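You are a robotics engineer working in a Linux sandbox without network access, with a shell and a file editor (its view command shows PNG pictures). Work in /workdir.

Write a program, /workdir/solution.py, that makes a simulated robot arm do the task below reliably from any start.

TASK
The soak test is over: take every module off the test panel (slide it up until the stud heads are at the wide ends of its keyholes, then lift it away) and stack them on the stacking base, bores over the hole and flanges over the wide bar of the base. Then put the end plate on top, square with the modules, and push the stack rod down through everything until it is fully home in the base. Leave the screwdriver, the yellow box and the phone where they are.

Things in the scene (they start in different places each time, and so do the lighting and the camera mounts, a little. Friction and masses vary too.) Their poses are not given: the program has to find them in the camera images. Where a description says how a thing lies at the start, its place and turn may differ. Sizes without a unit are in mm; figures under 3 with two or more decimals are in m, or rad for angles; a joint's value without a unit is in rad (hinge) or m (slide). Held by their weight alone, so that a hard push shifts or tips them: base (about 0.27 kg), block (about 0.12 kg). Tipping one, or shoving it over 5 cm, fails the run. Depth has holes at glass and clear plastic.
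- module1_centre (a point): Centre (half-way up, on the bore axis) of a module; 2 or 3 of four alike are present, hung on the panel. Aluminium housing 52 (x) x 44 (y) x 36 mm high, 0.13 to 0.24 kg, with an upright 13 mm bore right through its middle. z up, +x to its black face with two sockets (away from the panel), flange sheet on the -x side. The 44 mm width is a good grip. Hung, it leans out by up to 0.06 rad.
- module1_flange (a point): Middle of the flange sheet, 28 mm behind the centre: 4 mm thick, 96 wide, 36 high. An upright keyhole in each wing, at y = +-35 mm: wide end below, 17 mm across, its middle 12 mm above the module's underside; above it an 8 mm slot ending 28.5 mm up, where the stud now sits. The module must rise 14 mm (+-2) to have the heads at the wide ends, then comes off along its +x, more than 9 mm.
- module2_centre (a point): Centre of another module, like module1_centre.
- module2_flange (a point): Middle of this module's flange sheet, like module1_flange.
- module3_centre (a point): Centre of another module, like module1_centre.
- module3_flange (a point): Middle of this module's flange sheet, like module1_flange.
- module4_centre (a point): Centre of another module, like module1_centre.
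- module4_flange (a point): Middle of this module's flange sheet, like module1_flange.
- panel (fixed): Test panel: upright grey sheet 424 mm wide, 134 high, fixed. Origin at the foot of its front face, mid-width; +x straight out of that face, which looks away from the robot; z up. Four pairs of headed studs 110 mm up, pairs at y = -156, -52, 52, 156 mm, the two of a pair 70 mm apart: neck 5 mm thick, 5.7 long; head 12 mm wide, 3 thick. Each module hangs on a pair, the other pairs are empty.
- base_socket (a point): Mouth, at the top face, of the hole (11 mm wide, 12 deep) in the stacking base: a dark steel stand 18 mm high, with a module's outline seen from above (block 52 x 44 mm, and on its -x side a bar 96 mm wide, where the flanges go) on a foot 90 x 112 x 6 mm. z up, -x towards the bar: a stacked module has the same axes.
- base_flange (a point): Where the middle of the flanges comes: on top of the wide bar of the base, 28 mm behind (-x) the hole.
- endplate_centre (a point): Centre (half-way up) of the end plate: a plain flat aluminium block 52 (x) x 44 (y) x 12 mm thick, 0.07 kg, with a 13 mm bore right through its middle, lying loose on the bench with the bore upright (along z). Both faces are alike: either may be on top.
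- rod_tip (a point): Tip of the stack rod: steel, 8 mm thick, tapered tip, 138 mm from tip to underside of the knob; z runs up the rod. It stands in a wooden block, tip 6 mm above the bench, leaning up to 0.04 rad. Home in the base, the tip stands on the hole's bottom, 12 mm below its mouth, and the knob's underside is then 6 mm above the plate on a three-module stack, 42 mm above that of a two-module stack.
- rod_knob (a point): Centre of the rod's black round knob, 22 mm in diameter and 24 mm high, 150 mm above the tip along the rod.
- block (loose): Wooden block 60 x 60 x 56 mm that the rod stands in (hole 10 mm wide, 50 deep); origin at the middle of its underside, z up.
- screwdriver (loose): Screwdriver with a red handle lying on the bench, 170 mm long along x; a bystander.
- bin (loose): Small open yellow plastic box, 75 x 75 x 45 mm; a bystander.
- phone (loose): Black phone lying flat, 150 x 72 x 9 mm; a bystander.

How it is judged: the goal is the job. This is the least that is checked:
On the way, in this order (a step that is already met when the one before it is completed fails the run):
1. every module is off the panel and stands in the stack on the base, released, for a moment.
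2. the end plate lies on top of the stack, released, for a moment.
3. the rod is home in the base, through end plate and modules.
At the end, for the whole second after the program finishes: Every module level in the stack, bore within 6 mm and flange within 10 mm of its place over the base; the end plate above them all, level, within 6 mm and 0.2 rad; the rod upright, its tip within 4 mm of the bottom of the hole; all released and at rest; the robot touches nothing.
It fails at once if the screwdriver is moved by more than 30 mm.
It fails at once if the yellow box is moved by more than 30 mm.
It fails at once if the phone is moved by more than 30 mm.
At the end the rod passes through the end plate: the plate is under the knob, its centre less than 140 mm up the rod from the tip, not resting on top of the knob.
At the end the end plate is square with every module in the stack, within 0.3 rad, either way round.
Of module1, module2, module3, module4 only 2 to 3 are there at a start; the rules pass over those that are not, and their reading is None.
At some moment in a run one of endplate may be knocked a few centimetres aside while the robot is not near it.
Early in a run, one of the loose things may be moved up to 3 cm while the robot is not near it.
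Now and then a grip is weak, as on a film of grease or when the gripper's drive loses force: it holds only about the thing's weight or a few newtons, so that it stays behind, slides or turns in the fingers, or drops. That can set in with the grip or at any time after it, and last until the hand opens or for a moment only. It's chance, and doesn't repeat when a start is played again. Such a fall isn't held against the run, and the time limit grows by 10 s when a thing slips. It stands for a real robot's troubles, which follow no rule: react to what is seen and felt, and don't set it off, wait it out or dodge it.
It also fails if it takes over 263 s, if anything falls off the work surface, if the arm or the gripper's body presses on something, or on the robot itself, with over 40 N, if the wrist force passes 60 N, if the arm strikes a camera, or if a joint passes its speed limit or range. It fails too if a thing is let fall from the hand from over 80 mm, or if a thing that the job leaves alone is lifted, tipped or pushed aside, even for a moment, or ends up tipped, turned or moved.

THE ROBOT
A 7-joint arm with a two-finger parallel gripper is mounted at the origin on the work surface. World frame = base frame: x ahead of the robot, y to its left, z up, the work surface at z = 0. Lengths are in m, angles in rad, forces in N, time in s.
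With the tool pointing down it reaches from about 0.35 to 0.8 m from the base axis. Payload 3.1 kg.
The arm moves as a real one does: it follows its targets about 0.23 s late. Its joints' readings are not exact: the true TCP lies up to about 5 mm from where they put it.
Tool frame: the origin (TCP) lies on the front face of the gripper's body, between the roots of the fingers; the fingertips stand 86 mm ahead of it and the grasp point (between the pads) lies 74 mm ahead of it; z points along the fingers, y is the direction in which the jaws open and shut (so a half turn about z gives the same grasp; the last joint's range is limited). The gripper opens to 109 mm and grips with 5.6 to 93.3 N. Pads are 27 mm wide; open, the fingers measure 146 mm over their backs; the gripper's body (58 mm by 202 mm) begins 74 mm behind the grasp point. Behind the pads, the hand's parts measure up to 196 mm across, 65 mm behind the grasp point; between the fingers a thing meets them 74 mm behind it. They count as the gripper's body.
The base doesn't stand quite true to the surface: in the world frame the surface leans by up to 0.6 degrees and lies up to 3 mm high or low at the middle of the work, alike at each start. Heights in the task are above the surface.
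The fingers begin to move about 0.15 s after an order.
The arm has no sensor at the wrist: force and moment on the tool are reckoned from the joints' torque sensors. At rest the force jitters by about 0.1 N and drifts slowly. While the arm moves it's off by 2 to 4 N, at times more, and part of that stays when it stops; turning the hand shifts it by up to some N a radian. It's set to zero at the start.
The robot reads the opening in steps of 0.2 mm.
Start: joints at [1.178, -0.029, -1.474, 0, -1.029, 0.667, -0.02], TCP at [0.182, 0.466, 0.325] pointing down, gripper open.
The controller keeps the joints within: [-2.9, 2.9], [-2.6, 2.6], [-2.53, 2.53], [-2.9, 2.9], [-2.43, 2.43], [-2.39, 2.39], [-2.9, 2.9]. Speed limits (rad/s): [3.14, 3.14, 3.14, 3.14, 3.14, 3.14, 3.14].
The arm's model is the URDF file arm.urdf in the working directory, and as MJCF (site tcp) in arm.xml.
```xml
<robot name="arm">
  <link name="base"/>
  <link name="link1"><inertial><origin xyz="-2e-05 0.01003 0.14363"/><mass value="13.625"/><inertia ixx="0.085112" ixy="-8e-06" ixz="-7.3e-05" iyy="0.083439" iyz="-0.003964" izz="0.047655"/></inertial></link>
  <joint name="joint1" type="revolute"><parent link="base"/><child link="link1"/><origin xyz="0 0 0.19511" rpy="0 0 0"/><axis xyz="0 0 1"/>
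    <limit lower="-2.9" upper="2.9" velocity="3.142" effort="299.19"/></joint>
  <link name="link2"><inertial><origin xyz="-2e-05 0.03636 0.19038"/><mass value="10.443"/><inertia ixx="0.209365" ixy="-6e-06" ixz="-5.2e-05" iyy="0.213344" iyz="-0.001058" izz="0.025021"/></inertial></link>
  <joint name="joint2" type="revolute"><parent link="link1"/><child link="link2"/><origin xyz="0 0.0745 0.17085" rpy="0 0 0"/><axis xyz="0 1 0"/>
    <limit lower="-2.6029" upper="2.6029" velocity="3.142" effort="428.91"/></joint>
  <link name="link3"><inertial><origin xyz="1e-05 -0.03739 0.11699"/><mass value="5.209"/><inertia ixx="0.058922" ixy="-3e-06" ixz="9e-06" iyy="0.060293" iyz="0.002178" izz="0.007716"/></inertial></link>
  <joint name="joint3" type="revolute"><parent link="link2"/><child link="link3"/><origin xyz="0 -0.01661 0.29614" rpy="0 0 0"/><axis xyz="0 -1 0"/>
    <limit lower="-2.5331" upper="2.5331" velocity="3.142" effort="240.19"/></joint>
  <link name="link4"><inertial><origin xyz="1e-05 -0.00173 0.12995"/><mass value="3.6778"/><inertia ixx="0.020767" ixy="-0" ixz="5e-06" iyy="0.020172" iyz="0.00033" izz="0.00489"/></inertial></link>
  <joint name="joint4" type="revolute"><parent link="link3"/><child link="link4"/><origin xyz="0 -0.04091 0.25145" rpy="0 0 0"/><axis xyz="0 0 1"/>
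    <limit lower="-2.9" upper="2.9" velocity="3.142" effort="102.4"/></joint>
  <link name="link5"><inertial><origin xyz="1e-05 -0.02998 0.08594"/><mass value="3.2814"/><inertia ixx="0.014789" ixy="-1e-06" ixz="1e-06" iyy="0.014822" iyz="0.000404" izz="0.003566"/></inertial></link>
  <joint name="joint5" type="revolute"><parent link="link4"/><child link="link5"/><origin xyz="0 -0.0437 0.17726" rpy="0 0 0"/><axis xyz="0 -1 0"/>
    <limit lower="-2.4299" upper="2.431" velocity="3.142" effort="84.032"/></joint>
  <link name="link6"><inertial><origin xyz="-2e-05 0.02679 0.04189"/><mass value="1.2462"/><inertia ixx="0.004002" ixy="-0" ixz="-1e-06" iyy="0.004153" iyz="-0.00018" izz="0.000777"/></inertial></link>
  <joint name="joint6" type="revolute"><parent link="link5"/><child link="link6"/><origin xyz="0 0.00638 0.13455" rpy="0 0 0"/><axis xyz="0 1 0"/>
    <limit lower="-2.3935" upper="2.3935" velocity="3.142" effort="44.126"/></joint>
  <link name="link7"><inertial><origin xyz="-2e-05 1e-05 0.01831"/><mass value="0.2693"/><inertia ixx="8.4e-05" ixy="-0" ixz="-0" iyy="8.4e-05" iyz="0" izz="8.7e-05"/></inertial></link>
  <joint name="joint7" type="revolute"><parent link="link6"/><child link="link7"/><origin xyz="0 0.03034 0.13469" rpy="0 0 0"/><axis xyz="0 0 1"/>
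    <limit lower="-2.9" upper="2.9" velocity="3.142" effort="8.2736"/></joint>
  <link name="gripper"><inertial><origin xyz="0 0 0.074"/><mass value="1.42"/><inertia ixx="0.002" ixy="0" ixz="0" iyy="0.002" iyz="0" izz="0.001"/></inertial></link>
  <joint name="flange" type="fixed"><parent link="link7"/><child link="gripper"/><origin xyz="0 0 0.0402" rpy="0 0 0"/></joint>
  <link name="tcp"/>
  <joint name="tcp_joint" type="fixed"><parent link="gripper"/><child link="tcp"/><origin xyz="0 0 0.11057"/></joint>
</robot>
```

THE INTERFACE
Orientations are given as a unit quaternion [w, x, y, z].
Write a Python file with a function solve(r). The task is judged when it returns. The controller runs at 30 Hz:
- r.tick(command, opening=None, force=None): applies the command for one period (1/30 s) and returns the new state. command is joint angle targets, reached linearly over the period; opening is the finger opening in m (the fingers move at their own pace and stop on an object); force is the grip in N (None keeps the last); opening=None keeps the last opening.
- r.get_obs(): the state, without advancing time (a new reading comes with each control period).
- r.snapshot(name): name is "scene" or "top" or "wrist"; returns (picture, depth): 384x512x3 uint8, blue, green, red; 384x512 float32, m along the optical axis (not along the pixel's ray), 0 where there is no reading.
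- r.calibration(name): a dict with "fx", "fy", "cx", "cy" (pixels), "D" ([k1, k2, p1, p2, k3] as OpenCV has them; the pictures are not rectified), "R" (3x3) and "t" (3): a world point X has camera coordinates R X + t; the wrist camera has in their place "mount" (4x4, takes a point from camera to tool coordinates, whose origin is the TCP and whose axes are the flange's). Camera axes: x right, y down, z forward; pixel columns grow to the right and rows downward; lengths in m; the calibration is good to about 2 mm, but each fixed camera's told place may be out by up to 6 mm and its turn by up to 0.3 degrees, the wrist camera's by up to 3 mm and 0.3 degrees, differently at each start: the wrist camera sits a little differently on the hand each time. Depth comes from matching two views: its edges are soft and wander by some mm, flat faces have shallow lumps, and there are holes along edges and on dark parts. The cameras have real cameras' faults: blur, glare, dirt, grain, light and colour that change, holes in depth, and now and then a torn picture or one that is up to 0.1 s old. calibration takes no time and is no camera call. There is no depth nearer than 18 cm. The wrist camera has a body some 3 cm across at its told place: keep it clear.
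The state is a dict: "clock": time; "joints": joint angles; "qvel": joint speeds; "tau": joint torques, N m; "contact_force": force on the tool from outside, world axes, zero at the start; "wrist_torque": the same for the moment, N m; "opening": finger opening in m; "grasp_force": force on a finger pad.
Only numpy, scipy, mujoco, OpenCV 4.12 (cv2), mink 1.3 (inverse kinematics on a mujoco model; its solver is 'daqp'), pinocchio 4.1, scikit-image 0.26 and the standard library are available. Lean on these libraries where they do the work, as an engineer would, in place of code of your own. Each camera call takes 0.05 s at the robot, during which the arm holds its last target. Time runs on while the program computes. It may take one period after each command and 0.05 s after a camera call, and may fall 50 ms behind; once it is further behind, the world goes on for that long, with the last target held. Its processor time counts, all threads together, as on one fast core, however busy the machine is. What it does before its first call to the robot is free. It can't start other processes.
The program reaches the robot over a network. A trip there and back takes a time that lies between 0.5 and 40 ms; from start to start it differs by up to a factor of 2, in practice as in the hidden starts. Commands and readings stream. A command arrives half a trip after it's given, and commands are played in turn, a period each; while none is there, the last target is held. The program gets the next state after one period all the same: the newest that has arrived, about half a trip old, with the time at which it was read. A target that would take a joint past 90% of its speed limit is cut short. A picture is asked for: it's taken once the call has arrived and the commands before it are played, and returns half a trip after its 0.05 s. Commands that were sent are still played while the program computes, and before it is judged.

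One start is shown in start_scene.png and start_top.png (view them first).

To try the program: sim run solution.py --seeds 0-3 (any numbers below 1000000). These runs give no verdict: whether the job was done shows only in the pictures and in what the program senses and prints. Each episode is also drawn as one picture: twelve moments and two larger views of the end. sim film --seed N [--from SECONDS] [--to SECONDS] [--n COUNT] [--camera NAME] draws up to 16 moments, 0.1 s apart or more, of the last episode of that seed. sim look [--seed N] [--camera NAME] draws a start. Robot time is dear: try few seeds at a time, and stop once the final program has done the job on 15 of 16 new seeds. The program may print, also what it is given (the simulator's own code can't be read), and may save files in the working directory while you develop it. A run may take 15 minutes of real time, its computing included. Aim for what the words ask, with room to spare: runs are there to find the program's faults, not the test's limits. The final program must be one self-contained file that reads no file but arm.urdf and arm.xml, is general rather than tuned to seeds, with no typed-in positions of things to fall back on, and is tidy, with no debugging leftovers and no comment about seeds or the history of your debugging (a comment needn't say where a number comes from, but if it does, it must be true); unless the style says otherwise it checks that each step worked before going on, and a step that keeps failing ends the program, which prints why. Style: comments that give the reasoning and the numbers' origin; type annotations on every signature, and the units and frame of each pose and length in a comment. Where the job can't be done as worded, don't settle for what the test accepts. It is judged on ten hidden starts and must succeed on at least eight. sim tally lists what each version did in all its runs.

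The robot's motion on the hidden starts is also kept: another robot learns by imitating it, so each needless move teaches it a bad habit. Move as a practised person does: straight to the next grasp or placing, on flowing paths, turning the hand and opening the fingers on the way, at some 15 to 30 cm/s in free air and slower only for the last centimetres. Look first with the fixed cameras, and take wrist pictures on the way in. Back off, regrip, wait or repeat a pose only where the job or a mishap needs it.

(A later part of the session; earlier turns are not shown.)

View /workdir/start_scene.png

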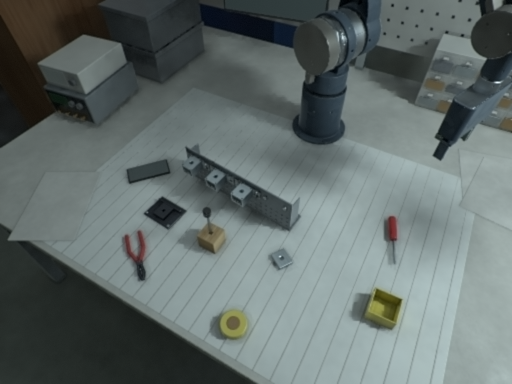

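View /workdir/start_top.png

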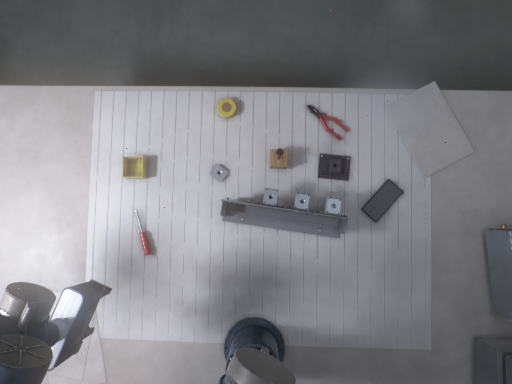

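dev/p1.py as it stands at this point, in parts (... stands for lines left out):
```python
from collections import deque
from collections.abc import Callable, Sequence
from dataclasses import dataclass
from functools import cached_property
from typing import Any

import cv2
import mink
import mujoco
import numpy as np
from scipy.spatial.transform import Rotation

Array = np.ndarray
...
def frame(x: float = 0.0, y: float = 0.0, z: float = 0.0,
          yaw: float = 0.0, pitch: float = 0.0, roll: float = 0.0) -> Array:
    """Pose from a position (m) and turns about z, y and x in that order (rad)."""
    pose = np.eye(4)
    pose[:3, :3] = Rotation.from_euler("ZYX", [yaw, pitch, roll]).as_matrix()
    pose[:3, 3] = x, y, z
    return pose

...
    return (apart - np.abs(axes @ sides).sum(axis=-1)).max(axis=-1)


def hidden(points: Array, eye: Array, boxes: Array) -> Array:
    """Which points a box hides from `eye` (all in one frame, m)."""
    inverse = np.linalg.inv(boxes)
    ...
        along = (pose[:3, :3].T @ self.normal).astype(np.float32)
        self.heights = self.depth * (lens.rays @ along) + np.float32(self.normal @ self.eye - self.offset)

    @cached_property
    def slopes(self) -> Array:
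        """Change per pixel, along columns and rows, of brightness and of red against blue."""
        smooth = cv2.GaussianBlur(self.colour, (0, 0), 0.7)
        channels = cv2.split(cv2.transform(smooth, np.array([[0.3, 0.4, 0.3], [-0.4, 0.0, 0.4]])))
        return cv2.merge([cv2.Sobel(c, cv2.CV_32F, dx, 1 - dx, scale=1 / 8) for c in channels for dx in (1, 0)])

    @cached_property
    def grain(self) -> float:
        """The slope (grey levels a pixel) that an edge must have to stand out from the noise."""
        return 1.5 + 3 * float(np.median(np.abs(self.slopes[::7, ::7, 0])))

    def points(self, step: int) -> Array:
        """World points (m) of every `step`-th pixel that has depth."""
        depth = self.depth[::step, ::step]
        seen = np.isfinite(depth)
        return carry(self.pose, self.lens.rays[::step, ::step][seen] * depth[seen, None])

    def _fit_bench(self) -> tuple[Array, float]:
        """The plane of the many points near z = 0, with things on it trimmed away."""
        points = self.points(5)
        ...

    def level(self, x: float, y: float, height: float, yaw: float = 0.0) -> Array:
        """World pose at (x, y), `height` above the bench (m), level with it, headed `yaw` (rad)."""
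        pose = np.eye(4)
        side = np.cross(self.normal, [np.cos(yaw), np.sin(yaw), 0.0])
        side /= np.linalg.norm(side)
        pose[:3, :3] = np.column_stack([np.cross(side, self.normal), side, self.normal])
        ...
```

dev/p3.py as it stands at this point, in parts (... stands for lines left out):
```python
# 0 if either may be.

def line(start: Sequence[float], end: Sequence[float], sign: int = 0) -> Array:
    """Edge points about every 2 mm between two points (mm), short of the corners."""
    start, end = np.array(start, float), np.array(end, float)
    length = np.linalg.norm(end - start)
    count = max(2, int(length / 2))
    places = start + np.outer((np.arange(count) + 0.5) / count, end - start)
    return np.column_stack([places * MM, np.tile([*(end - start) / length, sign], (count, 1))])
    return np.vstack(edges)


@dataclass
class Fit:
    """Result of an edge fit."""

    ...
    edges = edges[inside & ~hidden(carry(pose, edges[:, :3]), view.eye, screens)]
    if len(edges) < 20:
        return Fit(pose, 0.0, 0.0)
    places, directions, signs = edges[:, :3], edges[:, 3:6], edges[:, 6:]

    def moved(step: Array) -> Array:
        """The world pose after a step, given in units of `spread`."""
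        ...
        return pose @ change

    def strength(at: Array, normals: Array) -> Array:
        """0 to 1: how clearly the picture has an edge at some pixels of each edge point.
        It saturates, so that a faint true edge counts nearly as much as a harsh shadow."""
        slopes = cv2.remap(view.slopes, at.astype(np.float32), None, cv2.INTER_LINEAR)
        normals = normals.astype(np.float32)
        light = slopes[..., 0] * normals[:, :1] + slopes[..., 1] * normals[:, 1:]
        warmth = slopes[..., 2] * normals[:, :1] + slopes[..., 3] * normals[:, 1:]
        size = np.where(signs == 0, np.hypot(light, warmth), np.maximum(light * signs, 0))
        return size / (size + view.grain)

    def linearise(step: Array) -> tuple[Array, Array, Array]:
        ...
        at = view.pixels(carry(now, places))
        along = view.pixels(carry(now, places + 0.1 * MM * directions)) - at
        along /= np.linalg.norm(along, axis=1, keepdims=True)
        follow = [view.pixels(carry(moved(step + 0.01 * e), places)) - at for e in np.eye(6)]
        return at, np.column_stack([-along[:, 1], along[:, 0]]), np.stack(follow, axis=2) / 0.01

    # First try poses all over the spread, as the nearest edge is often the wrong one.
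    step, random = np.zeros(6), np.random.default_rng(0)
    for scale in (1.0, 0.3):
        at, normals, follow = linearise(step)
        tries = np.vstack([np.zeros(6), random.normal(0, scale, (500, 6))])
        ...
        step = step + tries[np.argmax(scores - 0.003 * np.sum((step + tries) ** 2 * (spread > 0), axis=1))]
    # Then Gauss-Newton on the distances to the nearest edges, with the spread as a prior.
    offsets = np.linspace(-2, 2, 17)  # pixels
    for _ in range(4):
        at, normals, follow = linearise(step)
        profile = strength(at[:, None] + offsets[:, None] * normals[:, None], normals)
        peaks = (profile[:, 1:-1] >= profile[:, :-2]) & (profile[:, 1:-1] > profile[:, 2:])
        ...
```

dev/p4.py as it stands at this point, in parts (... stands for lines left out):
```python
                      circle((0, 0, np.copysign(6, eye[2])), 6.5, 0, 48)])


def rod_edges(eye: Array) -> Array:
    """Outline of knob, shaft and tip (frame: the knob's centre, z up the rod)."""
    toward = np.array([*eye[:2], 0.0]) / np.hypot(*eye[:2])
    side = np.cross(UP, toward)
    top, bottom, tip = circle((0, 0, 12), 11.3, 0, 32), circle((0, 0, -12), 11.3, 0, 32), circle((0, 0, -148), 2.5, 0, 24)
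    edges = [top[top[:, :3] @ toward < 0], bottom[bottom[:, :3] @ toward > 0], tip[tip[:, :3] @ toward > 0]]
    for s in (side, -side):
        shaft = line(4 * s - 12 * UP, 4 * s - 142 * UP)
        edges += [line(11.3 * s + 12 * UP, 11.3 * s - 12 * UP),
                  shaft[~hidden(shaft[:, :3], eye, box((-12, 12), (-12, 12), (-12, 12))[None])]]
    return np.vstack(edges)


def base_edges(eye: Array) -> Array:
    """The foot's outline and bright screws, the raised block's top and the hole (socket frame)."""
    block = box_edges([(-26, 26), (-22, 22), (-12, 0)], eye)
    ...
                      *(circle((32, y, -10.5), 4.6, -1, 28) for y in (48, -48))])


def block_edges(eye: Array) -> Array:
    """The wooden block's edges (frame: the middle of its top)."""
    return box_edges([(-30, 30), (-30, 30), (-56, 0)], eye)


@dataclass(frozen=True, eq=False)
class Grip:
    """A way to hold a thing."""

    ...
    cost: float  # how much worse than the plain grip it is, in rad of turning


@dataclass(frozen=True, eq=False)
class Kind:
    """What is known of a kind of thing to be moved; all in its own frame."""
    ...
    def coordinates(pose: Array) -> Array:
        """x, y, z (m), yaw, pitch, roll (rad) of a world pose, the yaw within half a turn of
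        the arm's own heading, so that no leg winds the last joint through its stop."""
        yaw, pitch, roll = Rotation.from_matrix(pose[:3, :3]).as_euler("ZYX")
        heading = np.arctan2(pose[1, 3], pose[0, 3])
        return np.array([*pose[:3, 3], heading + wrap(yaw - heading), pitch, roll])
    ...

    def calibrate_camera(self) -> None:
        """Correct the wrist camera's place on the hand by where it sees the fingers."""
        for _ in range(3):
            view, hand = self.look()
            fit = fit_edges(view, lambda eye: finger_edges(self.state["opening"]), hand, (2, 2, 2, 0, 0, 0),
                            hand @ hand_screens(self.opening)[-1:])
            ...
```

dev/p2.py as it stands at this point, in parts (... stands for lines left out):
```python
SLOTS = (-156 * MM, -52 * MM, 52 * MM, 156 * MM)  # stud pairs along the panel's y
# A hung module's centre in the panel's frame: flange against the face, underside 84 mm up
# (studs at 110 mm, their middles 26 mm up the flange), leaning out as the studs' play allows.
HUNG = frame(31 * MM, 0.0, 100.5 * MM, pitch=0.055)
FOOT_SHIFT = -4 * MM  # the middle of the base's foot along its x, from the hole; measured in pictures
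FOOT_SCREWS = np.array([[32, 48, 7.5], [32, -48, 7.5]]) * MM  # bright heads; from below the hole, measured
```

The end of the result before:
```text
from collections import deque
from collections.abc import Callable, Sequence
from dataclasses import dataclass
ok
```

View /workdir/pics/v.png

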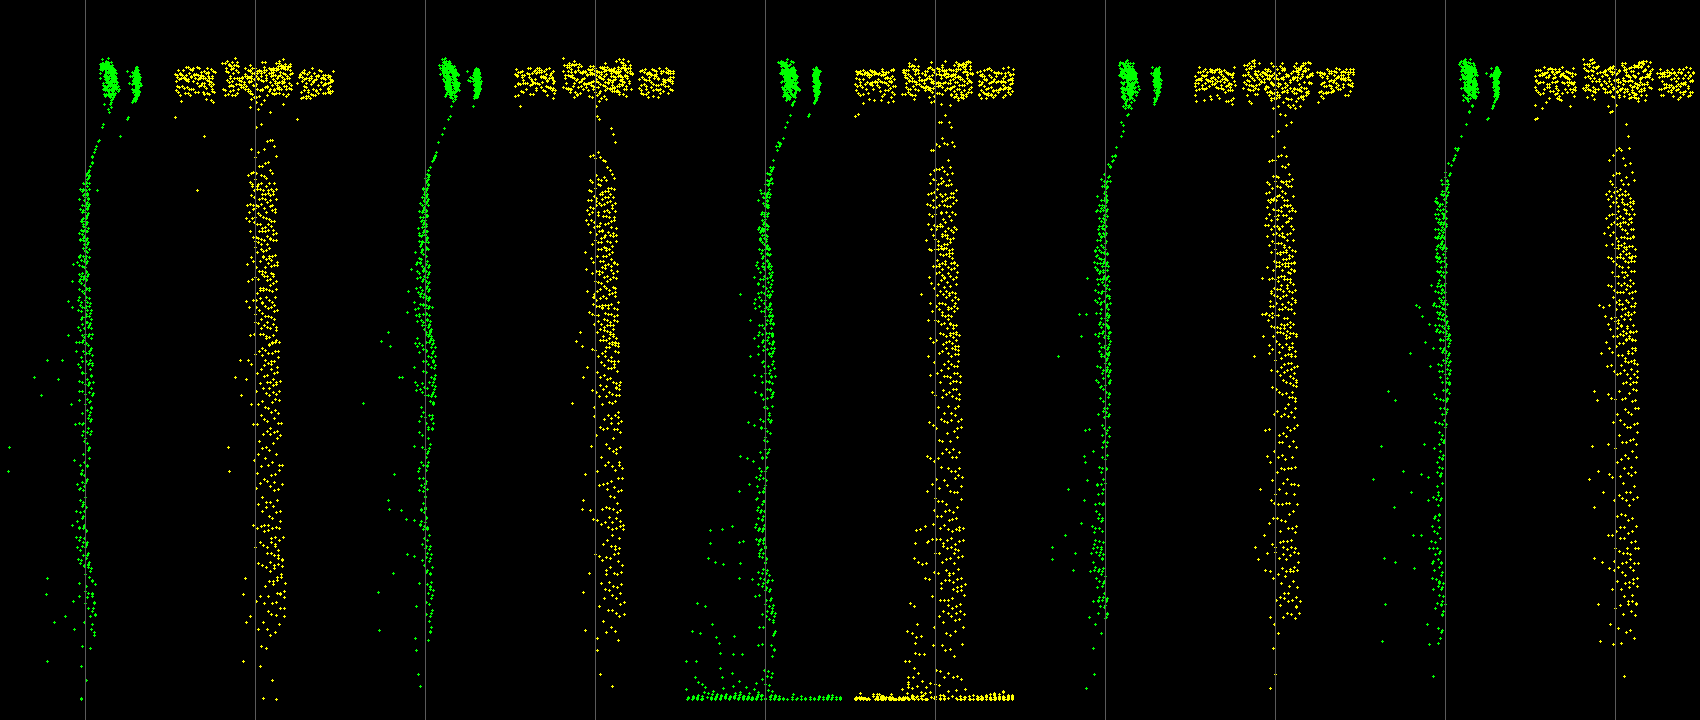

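```bash
cd /workdir; python3 - <<'E'
s=open('dev/p1.py').read()
a=s.index('def gaps('); b=s.index('def hidden(')
s=s[:a]+'''def separations(first: Array, second: Array) -> tuple[Array, Array, Array]:
    """For boxes (broadcast): their six face normals, turned upward, and along each how far
    the first's centre lies past the second's and how far it must for them to part (m)."""
    first, second = np.broadcast_arrays(first, second)
    sides = np.concatenate([first[..., :3, :3], second[..., :3, :3]], axis=-1)
    axes = np.swapaxes(sides / np.linalg.norm(sides, axis=-2, keepdims=True), -1, -2)
    axes = axes * np.where(axes[..., 2:] < 0, -1, 1)
    return axes, (axes @ (first - second)[..., :3, 3:])[..., 0], np.abs(axes @ sides).sum(axis=-1)


def gaps(first: Array, second: Array) -> Array:
    """Gap (m, negative: overlap) between boxes (broadcast), never more than the true distance."""
    _, apart, extent = separations(first, second)
    return (np.abs(apart) - extent).max(axis=-1)


'''+s[b:]
a=s.index('    @cached_property\n    def slopes'); b=s.index('    def points(self, step')
s=s[:a]+'''    def slopes(self, low: Array, high: Array) -> Array:
        """Between two corner pixels: the change along columns and rows of brightness, then of
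        red against blue, over the steepest change nearby plus the grain. So a faint clean edge
        counts nearly as much as a harsh shadow, and noise counts little."""
        smooth = cv2.GaussianBlur(self.colour[low[1]:high[1], low[0]:high[0]], (0, 0), 0.7)
        channels = cv2.split(cv2.transform(smooth, np.array([[0.3, 0.4, 0.3], [-0.4, 0.0, 0.4]])))
        slopes = [cv2.Sobel(c, cv2.CV_32F, dx, 1 - dx, scale=1 / 8) for c in channels for dx in (1, 0)]
        size = np.sqrt(sum(slope * slope for slope in slopes))
        grain = 1.0 + 2 * float(np.percentile(size[::3, ::3], 30))  # grey levels a pixel
        return cv2.merge(slopes) / (cv2.blur(cv2.dilate(size, np.ones((3, 3))), (3, 3)) + grain)[..., None]

'''+s[b:]
s=s.replace("from functools import cached_property\n","")
s=s.replace('''    pose = np.eye(4)
    pose[:3, :3] = Rotation.from_euler("ZYX", [yaw, pitch, roll]).as_matrix()
''','''    pose = np.eye(4)
    pose[:3, :3] = pinocchio.rpy.rpyToMatrix(float(roll), float(pitch), float(yaw))
''').replace("from scipy.spatial.transform import Rotation","import pinocchio\nfrom scipy.spatial.transform import Rotation")
open('dev/p1.py','w').write(s)

s=open('dev/p3.py').read()
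s=s.replace('''edges[:, 3:6], edges[:, 6:]
''','''edges[:, 3:6], edges[:, 6:].astype(np.float32)
    pixels = view.pixels(carry(pose, places))
    corner = np.maximum(pixels.min(axis=0) - 20, 0).astype(int)
    image = view.slopes(corner, pixels.max(axis=0).astype(int) + 20)
''')
s=s.replace('''at some pixels of each edge point.
        It saturates, so that a faint true edge counts nearly as much as a harsh shadow."""
        slopes = cv2.remap(view.slopes, at.astype(np.float32), None, cv2.INTER_LINEAR)''','''at some pixels of each edge point."""
        slopes = cv2.remap(image, at.astype(np.float32) - corner.astype(np.float32), None, cv2.INTER_LINEAR)''')
s=s.replace('''        size = np.where(signs == 0, np.hypot(light, warmth), np.maximum(light * signs, 0))
        return size / (size + view.grain)''','''        return np.where(signs == 0, np.sqrt(light * light + warmth * warmth), np.maximum(light * signs, 0))''')
s=s.replace('''        follow = [view.pixels(carry(moved(step + 0.01 * e), places)) - at for e in np.eye(6)]''','''        follow = [view.pixels(carry(moved(step + 0.01 * e), places)) - at for e in np.eye(6)]''')
s=s.replace("(500, 6)","(300, 6)").replace("for scale in (1.0, 0.3):","for scale in (1.0, 0.5, 0.2):").replace("    for _ in range(4):\n        at, normals","    for _ in range(3):\n        at, normals").replace("about every 2 mm","about every 3 mm").replace("int(length / 2)","int(length / 3)")
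s+='''

def fit_shaft(view: View, pose: Array, lowest: float, reach: float) -> Array | None:
    """The rod's world pose with its axis laid along the shaft's depth points, which are sought
    within `reach` (m) of it, down to `lowest` (m) under the knob's centre. None if too few."""
    points = carry(np.linalg.inv(pose), view.points_near(carry(pose, np.outer([0, -lowest], UP)), 2 * reach))
    points = points[(np.hypot(*points[:, :2].T) < reach) & (points[:, 2] > -lowest) & (points[:, 2] < -30 * MM)]
    if len(points) < 40 or np.ptp(np.percentile(points[:, 2], [5, 95])) < 30 * MM:
        return None
    # The camera sees the near half of the 8 mm shaft, on average pi/4 of the radius before its axis.
    toward = carry(np.linalg.inv(pose), view.eye)[:2]
    across = points[:, :2] - np.pi / 4 * 4 * MM * toward / np.linalg.norm(toward)
    basis = np.column_stack([np.ones(len(points)), points[:, 2]])
    error = across - np.median(across, axis=0)
    for limit in (reach, 6 * MM, 5 * MM):
        keep = np.hypot(*error.T) < limit
        if keep.sum() < 30:
            return None
        (x, y), (dx, dy) = solution = np.linalg.lstsq(basis[keep], across[keep], rcond=None)[0]
        error = across - basis @ solution
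    return pose @ frame(x, y, pitch=np.arctan(dx), roll=-np.arctan(dy))
'''
open('dev/p3.py','w').write(s)
s=open('dev/p1.py').read()
s=s.replace('''    def _fit_bench(''','''    def points_near(self, places: Array, margin: float) -> Array:
        """World points (m) of the pixels around some world places, to about `margin` (m) beyond."""
        pixels = self.pixels(places)
        pad = margin * self.lens.matrix[0, 0] / np.linalg.norm(places - self.eye, axis=1).min()
        low, high = (np.maximum(bound, 0).astype(int) for bound in (pixels.min(axis=0) - pad, pixels.max(axis=0) + pad))
        window = np.s_[low[1]:high[1], low[0]:high[0]]
        seen = np.isfinite(self.depth[window])
        return carry(self.pose, self.lens.rays[window][seen] * self.depth[window][seen, None])

    def _fit_bench(''')
open('dev/p1.py','w').write(s)

s=open('dev/p4.py').read()
a=s.index('def rod_edges'); b=s.index('def base_edges')
s=s[:a]+'''def rod_edges(eye: Array) -> Array:
    """Outline of the knob and the top of the shaft (frame: the knob's centre, z up the rod)."""
    toward = np.array([*eye[:2], 0.0]) / np.hypot(*eye[:2])
    side = np.cross(UP, toward)
    top, bottom = circle((0, 0, 12), 11.2, 0, 48), circle((0, 0, -11), 10.6, 0, 32)
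    edges = [top[top[:, :3] @ toward < 0], bottom[bottom[:, :3] @ toward > 0]]
    for s in (side, -side):
        edges += [line(11.2 * s + 12 * UP, 11.2 * s - 10 * UP), line(4 * s - 40 * UP, 4 * s - 90 * UP)]
    return np.vstack(edges)


'''+s[b:]
a=s.index('def block_edges'); b=s.index('@dataclass(frozen=True, eq=False)\nclass Grip')
s=s[:a]+s[b:]
s=s.replace('''        yaw, pitch, roll = Rotation.from_matrix(pose[:3, :3]).as_euler("ZYX")''','''        roll, pitch, yaw = pinocchio.rpy.matrixToRpy(pose[:3, :3].copy())''')
open('dev/p4.py','w').write(s)
E
cat > dev/p5.py <<'E'


# ---------------------------------------------------------------- the job

HOVER = 55 * MM  # how far short of first contact a journey ends and the straight way in begins
MARGIN = 22 * MM  # kept from everything on a journey; rounding a corner uses up to 8 mm of it
SPARE = 24 * MM  # the jaws open this much wider than the thing
BUMP = 22.0  # N: a force that stops any move; the limits are 40 and 60 N, sensing is off by up to 10
SUPPORT = 0.5  # share of its edges that a thing must show to count as found
ATTEMPTS = 5


class Job:
    """What the robot knows of the bench, and the steps of the work."""

    def __init__(self, robot: Any, model: mujoco.MjModel) -> None:
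        self.robot = robot
        self.arm = Arm(robot, model)
        self.arm.calibrate_camera()
        views = self.fixed_views()
        # World poses: foot of the panel's face, the base's socket, the middle of the block's top.
        self.panel = find_panel(views[1])
        self.base = find_base(views, self.panel)
        self.block = find_block(views)
        self.modules = [Thing(MODULE, pose, parked=True) for pose in find_modules(views, self.panel)]
        self.plate = Thing(PLATE, find_plate(views, np.array([self.panel @ PANEL_BOX, self.base @ BASE_BOXES[0]])))
        self.rod = Thing(ROD, views[0].level(*self.block[:2, 3], 156 * MM, yaw_of(self.base)), parked=True)
        self.stack: list[Thing] = []  # what is in place, from the bottom
        self.held: Thing | None = None
        self.in_hand = np.eye(4)  # the held thing in the hand frame
        self.grip, self.turn = MODULE.grips[0], 0.0  # for the thing in work; rad, see Kind.turns

    def fixed_views(self) -> list[View]:
        """Pictures of the top and the scene camera."""
        views = []
        for name in ("top", "scene"):
            calibration = self.robot.calibration(name)
            world_in_camera = np.eye(4)
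            world_in_camera[:3] = np.column_stack([calibration["R"], calibration["t"]])
            views.append(View(self.robot.snapshot(name), Lens(calibration), np.linalg.inv(world_in_camera)))
        return views

    # -- what is where

    def obstacles(self, without: Sequence[Thing | None]) -> Array:
        """World boxes of everything that stands on the bench, but for some things."""
        things = [thing for thing in (*self.modules, self.plate, self.rod) if thing not in without]
        return np.concatenate([[self.panel @ PANEL_BOX, self.block @ BLOCK_BOX], self.base @ BASE_BOXES,
                               *(thing.pose @ thing.kind.boxes for thing in things)])

    def seat(self, thing: Thing, turn: float = 0.0) -> Array:
        """World pose that a thing is to have on the stack as it stands."""
        if thing.kind is ROD:  # the tip is 150 mm under the knob's centre and goes 12 mm into the base
            return self.base @ frame(z=138 * MM, yaw=turn)
        return self.base @ frame(z=len(self.stack) * 36 * MM + thing.kind.half_height, yaw=turn)

    def screens(self, hand: Array, others: Sequence[Thing] = ()) -> Array:
        """World boxes that block the wrist camera: the hand at a world pose, its load and some things."""
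        load = [hand @ self.in_hand @ self.held.kind.boxes] if self.held else []
        return np.concatenate([hand @ hand_screens(self.arm.state["opening"]), *load,
                               *(thing.pose @ thing.kind.boxes for thing in others)])

    def best_fit(self, view: View, model: Callable[[Array], Array], starts: Iterable[Array],
                 spread: Sequence[float], screens: Array) -> Array | None:
        """The world pose from the first of `starts` that leads to a sure fit, or else the best fair one."""
        fits = []
        for start in starts:
            self.step()  # the arm keeps going between the pieces of the computing
            fits.append(fit_edges(view, model, start, spread, screens))
            if fits[-1].support > 0.7:
                break
        best = max(fits, key=lambda fit: fit.score)
        return best.pose if best.support > SUPPORT else None

    def see_base(self, view: View, hand: Array, others: Sequence[Thing] = ()) -> bool:
        """Find the base again in a wrist picture; it may have been moved by 3 cm."""
        def starts() -> Iterable[Array]:
            """Where it was, then where the picture has its dark foot, either way round."""
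            yield view.level(*self.base[:2, 3], 18 * MM, yaw_of(self.base))
            plan = Plan(view, self.base[:2, 3], 6 * MM, 0.12, 2.5 * MM)
            blocked = hidden(plan.points().reshape(-1, 3), view.eye, screens).reshape(plan.size, -1)
            evidence = np.where(blocked, 0, (plan.darkness() + np.sign(plan.surface())) / 2)
            foot, _ = plan.match(evidence, (90, 112), yaw_of(self.base) + np.arange(-0.4, 0.41, 0.08))
            for yaw in (0.0,) if self.stack else (0.0, np.pi):
                yield foot @ frame(yaw=yaw) @ frame(-FOOT_SHIFT, 0.0, 12 * MM)

        screens = self.screens(hand, [*self.stack, *others])
        pose = self.best_fit(view, base_edges, starts(), (2.5, 2.5, 0, 0, 0, 30), screens)
        if pose is None:
            return False
        for thing in self.stack:
            thing.pose = pose @ np.linalg.inv(self.base) @ thing.pose
        self.base = pose
        return True

    def see_level(self, view: View, hand: Array, thing: Thing, height: float) -> bool:
        """Find a module or the plate near where it is thought to be, its centre `height` (m)
        above the bench: level, or hanging on the panel."""
        lean = frame(pitch=HUNG_LEAN * thing.parked)
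        top = height + thing.kind.half_height

        def starts() -> Iterable[Array]:
            """Where it was, then where depth has a top of its size."""
            yield view.level(*thing.pose[:2, 3], height, yaw_of(thing.pose)) @ lean
            loose = thing.kind is PLATE  # it may have been knocked aside and spun
            plan = Plan(view, thing.pose[:2, 3], top, 0.11 if loose else 0.055, 2 * MM)
            turns = np.arange(-1.5, 1.6, 0.15) if loose else np.arange(-0.1, 0.11, 0.05)
            face, _ = plan.match(plan.surface(), (52, 44), yaw_of(thing.pose) + turns, bore=13)
            for yaw in (0.0, np.pi / 2) if loose else (0.0,):
                yield face @ frame(yaw=yaw) @ lean @ frame(z=-thing.kind.half_height)

        spread = (2.5, 2.5, 0.5, 0, 10, 20) if thing.parked else (2.5, 2.5, 0, 0, 0, 60)
        pose = self.best_fit(view, thing.kind.edges, starts(), spread, self.screens(hand))
        if pose is None:
            return False
        if thing.parked:  # what corrects one module's place corrects the panel's and the others'
            slot = min(SLOTS, key=lambda y: abs((np.linalg.inv(self.panel) @ pose)[1, 3] - y))
            foot = pose @ np.linalg.inv(frame(y=slot) @ HUNG)
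            panel = view.level(*(pose @ np.linalg.inv(lean) @ frame(-HUNG[0, 3], -slot))[:2, 3], 0.0, yaw_of(foot))
            for module in self.modules:
                if module.parked:
                    module.pose = panel @ np.linalg.inv(self.panel) @ module.pose
            self.panel = panel
        thing.pose = pose
        return True

    def see_rod(self, view: View) -> bool:
        """Find the rod standing in its block, which may have been moved by 3 cm."""
        plan = Plan(view, self.block[:2, 3], 56 * MM, 0.09, 2 * MM)
        block, score = plan.match(plan.surface(), (60, 60), np.arange(0, np.pi / 2, 0.13))
        self.step()
        pose = fit_shaft(view, view.level(*block[:2, 3], 156 * MM, yaw_of(self.rod.pose)), 92 * MM, 12 * MM)
        if score < 0.3 or pose is None:
            return False
        self.block, self.rod.pose = block, pose
        return True

    def see(self, view: View, hand: Array, thing: Thing) -> bool:
        """Find a thing that is about to be picked up."""
        if thing.kind is ROD:
            return self.see_rod(view)
        height = HUNG[2, 3] if thing.parked else view.height_of(thing.pose[:3, 3])
        if not thing.parked:  # it rests on the bench or on the stack
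            height = min((thing.kind.half_height, view.height_of(self.base[:3, 3]) * 0 + 18 * MM + len(self.stack) * 36 * MM + thing.kind.half_height),
                         key=lambda level: abs(level - height))
        return self.see_level(view, hand, thing, height)

    def see_load(self, view: View, hand: Array) -> float:
        """Check how the held thing sits in the fingers; returns how far (m) it has slid."""
        thing, before = self.held, self.in_hand
        pose = hand @ before
        self.step()
        if thing.kind is ROD:
            found = fit_shaft(view, pose, 135 * MM, 12 * MM)
            pose = pose if found is None else found
            fit = fit_edges(view, rod_edges, pose, (0.3, 0.3, 3, 0, 0, 0), hand @ hand_screens(self.arm.state["opening"]))
            self.in_hand = np.linalg.inv(hand) @ fit.pose
        else:
            # Between flat pads it can only slide along them and turn about the jaws' axis.
            model = lambda eye: rebased(thing.kind.edges(carry(np.linalg.inv(before), eye)), before)
            fit = fit_edges(view, model, hand, (2.5, 0.5, 2.5, 0, 40, 5), hand @ hand_screens(self.arm.state["opening"]))
            change = np.linalg.inv(hand) @ fit.pose
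            if np.linalg.norm(change[:3, 3]) > 2 * MM:
                self.in_hand = change @ before
        return float(np.linalg.norm((self.in_hand - before)[:3, 3]))

    # -- moving

    def step(self) -> None:
        """Play one period, and watch for a bump or a lost load."""
        self.arm.tick()
        if np.linalg.norm(self.arm.force) > BUMP:
            self.arm.halt()
            raise Trouble("the hand bumped into something")
        if self.held and self.arm.state["opening"] < self.grip.width - 4 * MM:
            raise Trouble("it slipped out of the fingers")

    def play(self, until: Callable[[], bool], patience: float = 1.0) -> bool:
        """Go on until a condition holds; False if it doesn't `patience` (s) after the queue ran out."""
        while not until():
            patience -= PERIOD * (not self.arm.queue)
            if patience < 0:
                return False
            self.step()
        return True

    def travel(self, goal: Array) -> None:
        """Queue the way to a world pose of the hand: straight in plan, turning on the way, and
        in height like a string pulled taut over what stands between."""
        start, end = self.arm.coordinates(self.arm.end), self.arm.coordinates(goal)
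        length = np.linalg.norm((end - start)[:3])
        share = np.linspace(0, 1, 4 + int(length / 0.015 + abs(end[3] - start[3]) / 0.15))
        way = start + np.outer(share, end - start)
        moving = hand_boxes(max(self.arm.opening, self.grip.width))[:5]
        if self.held:
            moving = np.concatenate([moving, self.in_hand @ self.held.kind.boxes])
        fixed = self.obstacles([self.held])
        if self.rod.parked and len(self.stack) <= len(self.modules):  # its block may have been moved since
            fixed = np.concatenate([fixed, [self.rod.pose @ box((-35, 35), (-35, 35), (-156, 12))]])
        axes, apart, extent = separations((np.array([frame(*w) for w in way])[:, None] @ moving)[:, :, None], fixed)
        gap = (np.abs(apart) - extent).max(axis=-1)
        # Where an end of the way is tighter than the margin, the room only has to grow from there.
        along = (share * length)[:, None, None]
        need = np.minimum(MARGIN, np.minimum(gap[0] + 0.08 * along, gap[-1] + 0.08 * (length - along)) - 1 * MM)
        rise = np.where(axes[..., 2] > 0.3, (need[..., None] + extent - apart) / (axes[..., 2] + 1e-9), np.inf)
        rise = np.where(gap < need, rise.min(axis=-1), 0).max(axis=(1, 2))
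        floor = np.where(rise > 0, way[:, 2] + rise, -np.inf)
        way[1:-1, 2] = np.max([way[1:-1, 2], floor[:-2], floor[1:-1], floor[2:]], axis=0)
        i = 0
        while i < len(way) - 1:
            slopes = (way[i + 1:, 2] - way[i, 2]) / (share[i + 1:] - share[i])
            i += 1 + int(np.flatnonzero(slopes > slopes.max() - 1e-6)[-1])
            self.arm.route(frame(*way[i]), FAST)

    def home_in(self, goal: Callable[[], tuple[Array, Array]], see: Callable[[View, Array], bool], mouth: float,
                legs: Sequence[tuple[float, float]]) -> None:
        """Travel to a goal and start down the straight way into it, steering by wrist pictures.
        `goal` gives the hand's world pose and the direction it comes from, as `see` last left
        them. Contact can begin `mouth` (m) before it. `legs`: (m before it, m/s) on the way in."""
        def before(distance: float) -> Array:
            """World pose of the hand `distance` (m) before the goal."""
            pose, axis = goal()
            return shifted(pose, distance * axis)

        def errors(hand: Array) -> tuple[float, float]:
            """How far (m) a world pose of the hand is before the goal, and off the way in;
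            a turn counts by what it does 10 cm from the grasp point."""
            pose, axis = goal()
            offset = (hand - pose)[:3, 3]
            return offset @ axis, np.linalg.norm(np.cross(offset, axis)) + 0.1 * angle_between(hand, pose)

        def go_in() -> None:
            """Queue the rest of the way in."""
            distance, _ = errors(self.arm.end)
            for end, speed in legs:
                if end < distance:
                    self.arm.route(before(end), speed)

        def look(tries: int) -> bool:
            """Take pictures until one shows the goal; the way in waits after a bad one."""
            for _ in range(tries):
                if see(*self.arm.look()):
                    return True
                self.arm.queue.clear()
            return False

        hover = mouth + HOVER
        for _ in range(3):
            self.travel(before(hover))
            go_in()
            self.play(lambda: errors(self.arm.hand)[1] < 5 * MM and errors(self.arm.hand)[0] < hover + 10 * MM)
            if not look(3):
                raise Trouble("the wrist camera does not show it, or its place, where expected")
            self.arm.queue.clear()
            distance, off = errors(self.arm.end)
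            if off < 18 * MM:
                break
            hover = max(distance, mouth + 30 * MM)  # it has been moved: go over, and look again
        self.arm.route(before(distance - off / 2), 2 * NEAR)
        go_in()
        # The second picture is the sharp one: the hand now moves only along the way in, so the
        # moment at which it was taken matters little.
        self.play(lambda: errors(self.arm.hand)[0] < mouth + 24 * MM and errors(self.arm.hand)[1] < 1 * MM
                  or errors(self.arm.hand)[0] < mouth + 16 * MM)
        look(2)
        self.arm.queue.clear()
        distance, off = errors(self.arm.end)
        self.arm.route(before(distance if off < 3 * MM else max(distance, mouth + 8 * MM)), NEAR)
        go_in()

    def feel_down(self, limit: float, until: Callable[[], bool]) -> bool:
        """Play on until a condition holds or, which returns True, the hand is pushed up by `limit` (N)."""
        self.play(lambda: until() or self.arm.force[2] > limit)
        if self.arm.force[2] <= limit:
            return False
        self.arm.halt()
        return True

    # -- the steps

    def best_grip(self, thing: Thing) -> tuple[float, Grip, float]:
        """The grip and the turn on the stack with the least turning of the hand and enough
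        room at both ends; first their cost (rad)."""
        now = self.arm.coordinates(self.arm.end)
        at_pick, at_place = self.obstacles([thing]), self.obstacles([thing, *self.stack])[np.r_[:2, 5:99][:0]] if False else self.obstacles([thing, *self.stack])
        options = []
        for grip in thing.kind.grips:
            for turn in thing.kind.turns:
                pick, place = thing.pose @ grip.hand, self.seat(thing, turn) @ grip.hand
                way = np.array([now, self.arm.coordinates(pick), self.arm.coordinates(place)])
                wound = np.abs(way[:, 3] - np.arctan2(way[:, 1], way[:, 0])).max() > 2.6  # the last joint ends at 2.9
                cost = grip.cost + np.linalg.norm(np.diff(way[:, 3:], axis=0), axis=1).sum() + 100 * wound
                options.append((cost, grip, turn, pick, place))
        best = (np.inf, self.grip, self.turn)
        for cost, grip, turn, pick, place in sorted(options, key=lambda option: option[0]):
            if cost >= best[0]:
                break
            boxes = hand_boxes(grip.width + SPARE)[:, None]
            room = np.concatenate([gaps(pick @ boxes, at_pick).min(axis=0), gaps(place @ boxes[2:], at_place).min(axis=0)])
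            cost += np.sum((np.maximum(14 * MM - room, 0) / (5 * MM)) ** 2)
            best = min(best, (cost, grip, turn), key=lambda option: option[0])
        return best

    def pick(self, thing: Thing) -> None:
        """Go to a thing and close the fingers on it."""
        def choose() -> None:
            """Settle the grip, and open the fingers for it on the way."""
            _, self.grip, self.turn = self.best_grip(thing)
            self.arm.opening = self.grip.width + SPARE

        def goal() -> tuple[Array, Array]:
            """The grasp, reached along the fingers."""
            hand = thing.pose @ self.grip.hand
            return hand, hand[:3, 2]

        def see(view: View, hand: Array) -> bool:
            """Find the thing; if it lies otherwise than thought, another grip may suit better."""
            before = thing.pose
            if not self.see(view, hand, thing):
                return False
            if np.linalg.norm((thing.pose - before)[:2, 3]) > 15 * MM or angle_between(thing.pose, before) > 0.2:
                choose()
            return True

        choose()
        mouth = thing.kind.half_height + 12 * MM - self.grip.hand[2, 3]  # fingertips level with its top
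        self.home_in(goal, see, mouth, [(0.0, NEAR)])
        # The fingers take 0.3 s to arrive, so they may start while the hand settles.
        if self.feel_down(8.0, lambda: self.arm.arrived(3 * MM)) and abs((self.arm.hand - goal()[0])[2, 3]) > 4 * MM:
            raise Trouble("the fingers landed on something")
        self.arm.opening, self.arm.grip_force = 0.0, thing.kind.force
        self.play(lambda: self.arm.state["grasp_force"] > 0.7 * thing.kind.force, patience=0.8)
        if abs(self.arm.state["opening"] - self.grip.width) > 2.5 * MM:
            raise Trouble(f"the fingers closed to {self.arm.state['opening'] / MM:.0f} mm, not to {self.grip.width / MM:.0f}")
        # The pads centre it and turn it square; along them it stays as it was found.
        x, _, z, _, pitch, _ = self.arm.coordinates(np.linalg.inv(self.arm.hand) @ goal()[0])
        self.held, self.in_hand = thing, frame(x, 0.0, z, pitch=pitch) @ np.linalg.inv(self.grip.hand)

    def unhook(self) -> None:
        """Slide the held module up to the wide ends of its keyholes and draw it off the studs."""
        hung, (out, _, up) = self.arm.end, self.panel[:3, :3].T
        # Leaning, it gains 0.8 mm of play between panel and stud heads on the way up; take half.
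        raised = shifted(hung, 14 * MM * up + 0.4 * MM * out)
        try:
            self.arm.route(raised, 0.05)
            self.play(lambda: self.arm.arrived(0.8 * MM))
            if self.see_load(*self.arm.look()) > 0:
                raise Trouble("it did not rise with the fingers")
            self.arm.route(shifted(raised, 20 * MM * out), 0.06)  # the heads stand 9 mm out
            self.play(lambda: not self.arm.queue)
        except Trouble:
            self.arm.halt()
            self.arm.route(raised, NEAR)
            self.arm.route(hung, 0.05)
            raise
        self.held.parked = False

    def draw_rod(self) -> None:
        """Draw the rod out of its block, bringing it upright on the way so that it doesn't bind."""
        upright = self.block @ frame(z=165 * MM, yaw=yaw_of(self.rod.pose) - yaw_of(self.block))
        self.arm.route(upright @ np.linalg.inv(self.in_hand), 0.12)
        self.play(lambda: not self.arm.queue)
        self.rod.parked = False

    def place(self, thing: Thing) -> None:
        """Carry the held thing to the stack and lower it until it is felt to rest there."""
        def goal() -> tuple[Array, Array]:
            """The hand with the thing on its seat, reached square to the bench."""
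            return self.seat(thing, self.turn) @ np.linalg.inv(self.in_hand), self.base[:3, 2]

        def see(view: View, hand: Array) -> bool:
            """Measure the load and the base in one picture, so that the arm's errors cancel."""
            self.see_load(view, hand)
            return self.see_base(view, hand)

        if thing.kind is ROD:
            # Slowly into the plate's bore and into the base. In between, the arm's 4 N/mm of
            # give and 0.15 s of delay keep a snag at 5 cm/s under 40 N.
            mouth = (len(self.modules) * 36 + 24) * MM
            legs, limit = [(mouth + 10 * MM, NEAR), (mouth - 8 * MM, 0.03), (16 * MM, 0.05), (-6 * MM, CREEP)], 7.0
        else:
            mouth, legs, limit = 0.0, [(9 * MM, NEAR), (-6 * MM, CREEP)], 4.0
        self.home_in(goal, see, mouth, legs)
        felt = self.feel_down(limit, lambda: self.arm.arrived(1 * MM))
        short = (self.arm.hand - goal()[0])[2, 3]
        thing.pose = self.arm.hand @ self.in_hand
        if felt and short > 5 * MM:
            raise Trouble(f"it stopped {short / MM:.0f} mm above its seat")

    def let_go(self, thing: Thing) -> tuple[View, Array]:
        """Open the fingers and rise clear; returns a picture from the way up and the hand's pose for it."""
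        self.held = None
        self.arm.opening = self.grip.width + SPARE
        self.play(lambda: self.arm.state["opening"] > self.grip.width + 2 * MM)
        start = self.arm.end
        self.arm.route(start @ frame(z=60 * MM), 0.16)
        self.play(lambda: np.linalg.norm((self.arm.hand - start)[:3, 3]) > 15 * MM)
        return self.arm.look()

    def check(self, thing: Thing, view: View, hand: Array) -> None:
        """Make sure from a wrist picture that a released thing is on its seat."""
        for _ in range(3):
            self.see_base(view, hand, [thing])
            seat = self.seat(thing, self.turn)
            top = Plan(view, seat[:2, 3], view.height_of(seat[:3, 3]) + thing.kind.half_height,
                       7 * MM if thing.kind is ROD else 20 * MM, 1 * MM)
            heights = top.draw(view.heights)
            proud = np.nanmedian(heights) - top.height if np.isfinite(heights).mean() > 0.15 else np.nan
            found = thing.kind is ROD or self.see_level(view, hand, thing, view.height_of(seat[:3, 3]))
            if found and np.isfinite(proud):
                break
            view, hand = self.arm.look()
        else:
            raise Trouble("it is not to be seen on the stack")
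        off = np.linalg.inv(seat) @ thing.pose
        print(f"{thing.kind.name}: {off[0, 3] / MM:.1f}, {off[1, 3] / MM:.1f} mm off the hole, "
              f"turned {wrap(2 * yaw_of(off)) / 2:.3f} rad, top {proud / MM:+.1f} mm")
        # 13 mm bores leave the 8 mm rod 2.5 mm a side.
        askew = np.hypot(*off[:2, 3]) > 2.2 * MM or abs(wrap(2 * yaw_of(off)) / 2) > 0.08
        if abs(proud) > 3 * MM or (askew and thing.kind is not ROD):
            raise Trouble("it is not seated well")

    def recover(self, thing: Thing) -> None:
        """After trouble, get into a state from which the thing can be tried again."""
        raise Trouble("no recovery")

    def deliver(self, thing: Thing) -> None:
        """Bring one thing onto the stack, trying again if a step fails."""
        for attempt in range(1, ATTEMPTS + 1):
            try:
                if self.held is None:
                    self.pick(thing)
                    if thing.parked:
                        self.draw_rod() if thing.kind is ROD else self.unhook()
                self.place(thing)
                self.check(thing, *self.let_go(thing))
                self.stack.append(thing)
                return
            except Trouble as trouble:
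                print(f"{thing.kind.name}, try {attempt}: {trouble}")
                self.recover(thing)
        raise Trouble(f"the {thing.kind.name} could not be stacked in {ATTEMPTS} tries")

    def run(self) -> None:
        """Stack the modules, cap them with the plate and pin them with the rod."""
        while left := [module for module in self.modules if module not in self.stack]:
            # Nearest first, unless another one hangs where the hand will need room at the base.
            self.deliver(min(left, key=lambda module: self.best_grip(module)[0]
                             + np.linalg.norm((module.pose - self.arm.end)[:3, 3])))
        self.deliver(self.plate)
        self.deliver(self.rod)
        self.play(lambda: self.arm.arrived(1 * MM))


def solve(r: Any) -> None:
    """Do the task with the robot `r`, or print why it was given up."""
    cv2.setNumThreads(1)
    model = mujoco.MjModel.from_xml_path("arm.xml")
    try:
        Job(r, model).run()
        print("done: the stack is built and the rod is home")
    except Trouble as trouble:
        print(f"giving up: {trouble}")
E
python3 - <<'E'
import re
s=open('/workdir/dev/p1.py').read().replace("import Callable, Sequence","import Callable, Iterable, Sequence"); open('/workdir/dev/p1.py','w').write(s)
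s=open('/workdir/dev/p2.py').read().replace("HUNG = frame(31 * MM, 0.0, 100.5 * MM, pitch=0.055)","HUNG_LEAN = 0.055  # rad\nHUNG = frame(31 * MM, 0.0, 100.5 * MM, pitch=HUNG_LEAN)"); open('/workdir/dev/p2.py','w').write(s)
s=open('/workdir/dev/p3.py').read().replace('''@dataclass
class Fit''','''def rebased(edges: Array, pose: Array) -> Array:
    """An edge model given in the frame of `pose`, in the frame that `pose` is given in."""
    return np.column_stack([carry(pose, edges[:, :3]), edges[:, 3:6] @ pose[:3, :3].T, edges[:, 6]])


@dataclass
class Fit'''); open('/workdir/dev/p3.py','w').write(s)
s=open('/workdir/dev/p5.py').read().replace("self.obstacles([thing, *self.stack])[np.r_[:2, 5:99][:0]] if False else ","").replace("view.height_of(self.base[:3, 3]) * 0 + ",""); open('/workdir/dev/p5.py','w').write(s)
E
cat dev/p1.py dev/p3.py dev/p4.py dev/p2.py dev/p5.py > solution.py
cat > dev/tail.py <<'E'

# ======== development recorder
import pickle as _pk, time as _tm, traceback as _tb
_solve=solve; _REC=dict(ticks=[],shots=[],fits=[],ev=[]); _clock=[0.0]
_fit=fit_edges
def fit_edges(view,model,pose,spread,screens):
    t=_tm.process_time(); f=_fit(view,model,pose,spread,screens); t=_tm.process_time()-t
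    E=model(carry(np.linalg.inv(f.pose),view.eye)); W=carry(f.pose,E[:,:3])
    _REC['fits'].append(dict(shot=view.k,t=_clock[0],name=getattr(model,'__name__',''),start=pose,pose=f.pose,support=f.support,score=f.score,px=view.pixels(W),vis=~hidden(W,view.eye,screens),cpu=t,spread=spread,screens=screens))
    return f
_vi=View.__init__
def _vinit(self,shot,lens,pose):
    _vi(self,shot,lens,pose); self.k=len(_REC['shots']); _REC['shots'].append((shot,pose,_clock[0],'wrist' if lens.matrix[0,0]<320 else 'top' if pose[2,3]>1.1 else 'scene'))
View.__init__=_vinit
def _wrap(name):
    f=getattr(Job,name)
    def g(self,*a,**k):
        _REC['ev'].append((_clock[0],name,None))
        r=f(self,*a,**k)
        _REC['ev'].append((_clock[0],name+' end',dict(hand=self.arm.hand,in_hand=self.in_hand,base=self.base,mount=self.arm.mount,panel=self.panel,block=self.block,things=[(t.pose,t.parked) for t in (*self.modules,self.plate,self.rod)],r=r if isinstance(r,(bool,float)) else None)))
        return r
    setattr(Job,name,g)
for _n in 'pick unhook draw_rod place let_go check see see_load see_base feel_down recover'.split(): _wrap(_n)
class _R:
    def __init__(s,r): s.r=r
    def tick(s,q,o=None,f=None):
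        o,f=_hook(s,o,f)
        st=s.r.tick(q,o,f); _clock[0]=st['clock']; _REC['ticks'].append((np.array(q),o,st)); return st
    def __getattr__(s,n): return getattr(s.r,n)
def _hook(s,o,f): return o,f
def solve(r):
    try: _solve(_R(r))
    except Exception: print(_tb.format_exc())
    _REC['cal']={n:r.calibration(n) for n in('top','scene','wrist')}
    k=0
    while True:
        try: f=open(f'/workdir/data/run_{k}.pkl','xb'); break
        except FileExistsError: k+=1
    _pk.dump(_REC,f); f.close(); print('record',k,'t',round(_clock[0],1))
E
cat > dev/go.sh <<'E'
cd /workdir; cat solution.py dev/tail.py $2 > dev/rec.py; sim run dev/rec.py --seeds $1
E
cat > dev/lib.py <<'E'
import pickle,sys,time,glob
exec(open('/workdir/solution.py').read())
np.set_printoptions(linewidth=220,suppress=True,precision=2)
def load(k): return pickle.load(open(f'/workdir/data/run_{k}.pkl','rb'))
_L={}
def view(R,i):
    s,p,t,n=R['shots'][i]
    if n not in _L: _L[n]=Lens(R['cal'][n])
    return View(s,_L[n],p)
def co(T):
    r=pinocchio.rpy.matrixToRpy(T[:3,:3].copy()); return np.r_[T[:3,3],r[::-1]]*1e3
def tile(ims,n):
    ims=list(ims)+[np.zeros_like(ims[0])]*(-len(ims)%n)
    cv2.imwrite('/workdir/pics/v.png',np.vstack([np.hstack(ims[i:i+n]) for i in range(0,len(ims),n)]))
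def crop(v,P,vis=None,text='',out=330):
    vis=np.ones(len(P),bool) if vis is None else vis
    Q=P[vis] if vis.any() else P
    c=((Q.max(0)+Q.min(0))/2).round(); size=int(np.clip(np.ptp(Q,axis=0).max()/2+12,20,150)); sc=out/(2*size+1)
    big=cv2.resize(cv2.getRectSubPix(v.colour.astype(np.uint8),(2*size+1,2*size+1),tuple(map(float,c))),(out,out),interpolation=cv2.INTER_CUBIC)
    for q in Q-c+size: cv2.circle(big,tuple(((q+.5)*sc-.5).round().astype(int)),1,(0,0,255),-1)
    cv2.putText(big,text,(2,12),0,.42,(0,200,0),1)
    return big
E
cat > dev/show.py <<'E'
exec(open('/workdir/dev/lib.py').read())
R=load(sys.argv[1]); t0,t1=map(float,sys.argv[2:4]) if len(sys.argv)>2 else (0,999)
ims=[]
for i,f in enumerate(R['fits']):
    if not t0<=f['t']<=t1 or R['shots'][f['shot']][3]!='wrist': continue
    print(i,f['shot'],round(f['t'],2),f['name'][:8].ljust(8),'sup %.2f sc %.2f cpu %.0f'%(f['support'],f['score'],f['cpu']*1e3),co(np.linalg.inv(f['start'])@f['pose']),co(f['pose']))
    ims.append(crop(view(R,f['shot']),f['px'],f['vis'],f"{i} {f['t']:.1f} {f['name'][:6]} {f['support']:.2f}",280))
tile(ims[:49],7)
print([(round(t,1),n) for t,n,_ in R['ev'] if n in 'pick unhook draw_rod place let_go check recover'.split()])
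E
time bash dev/go.sh 0
```

```text
seed 0: ran (9.19 s, 0.16 s of it while the program computed)
  peaks (forces smoothed over 0.04 s; joint_speed as a share of its limit): {'wrist_N': 27.57, 'joint_speed': 0.22}
  printed:
    module, try 1: the hand bumped into something
    giving up: no recovery
    record 0 t 7.9
seed 0 drawn, picture: /workdir/pics/film_31_0.png
1 run

real	0m53.895s
user	0m0.120s
sys	0m0.021s
```

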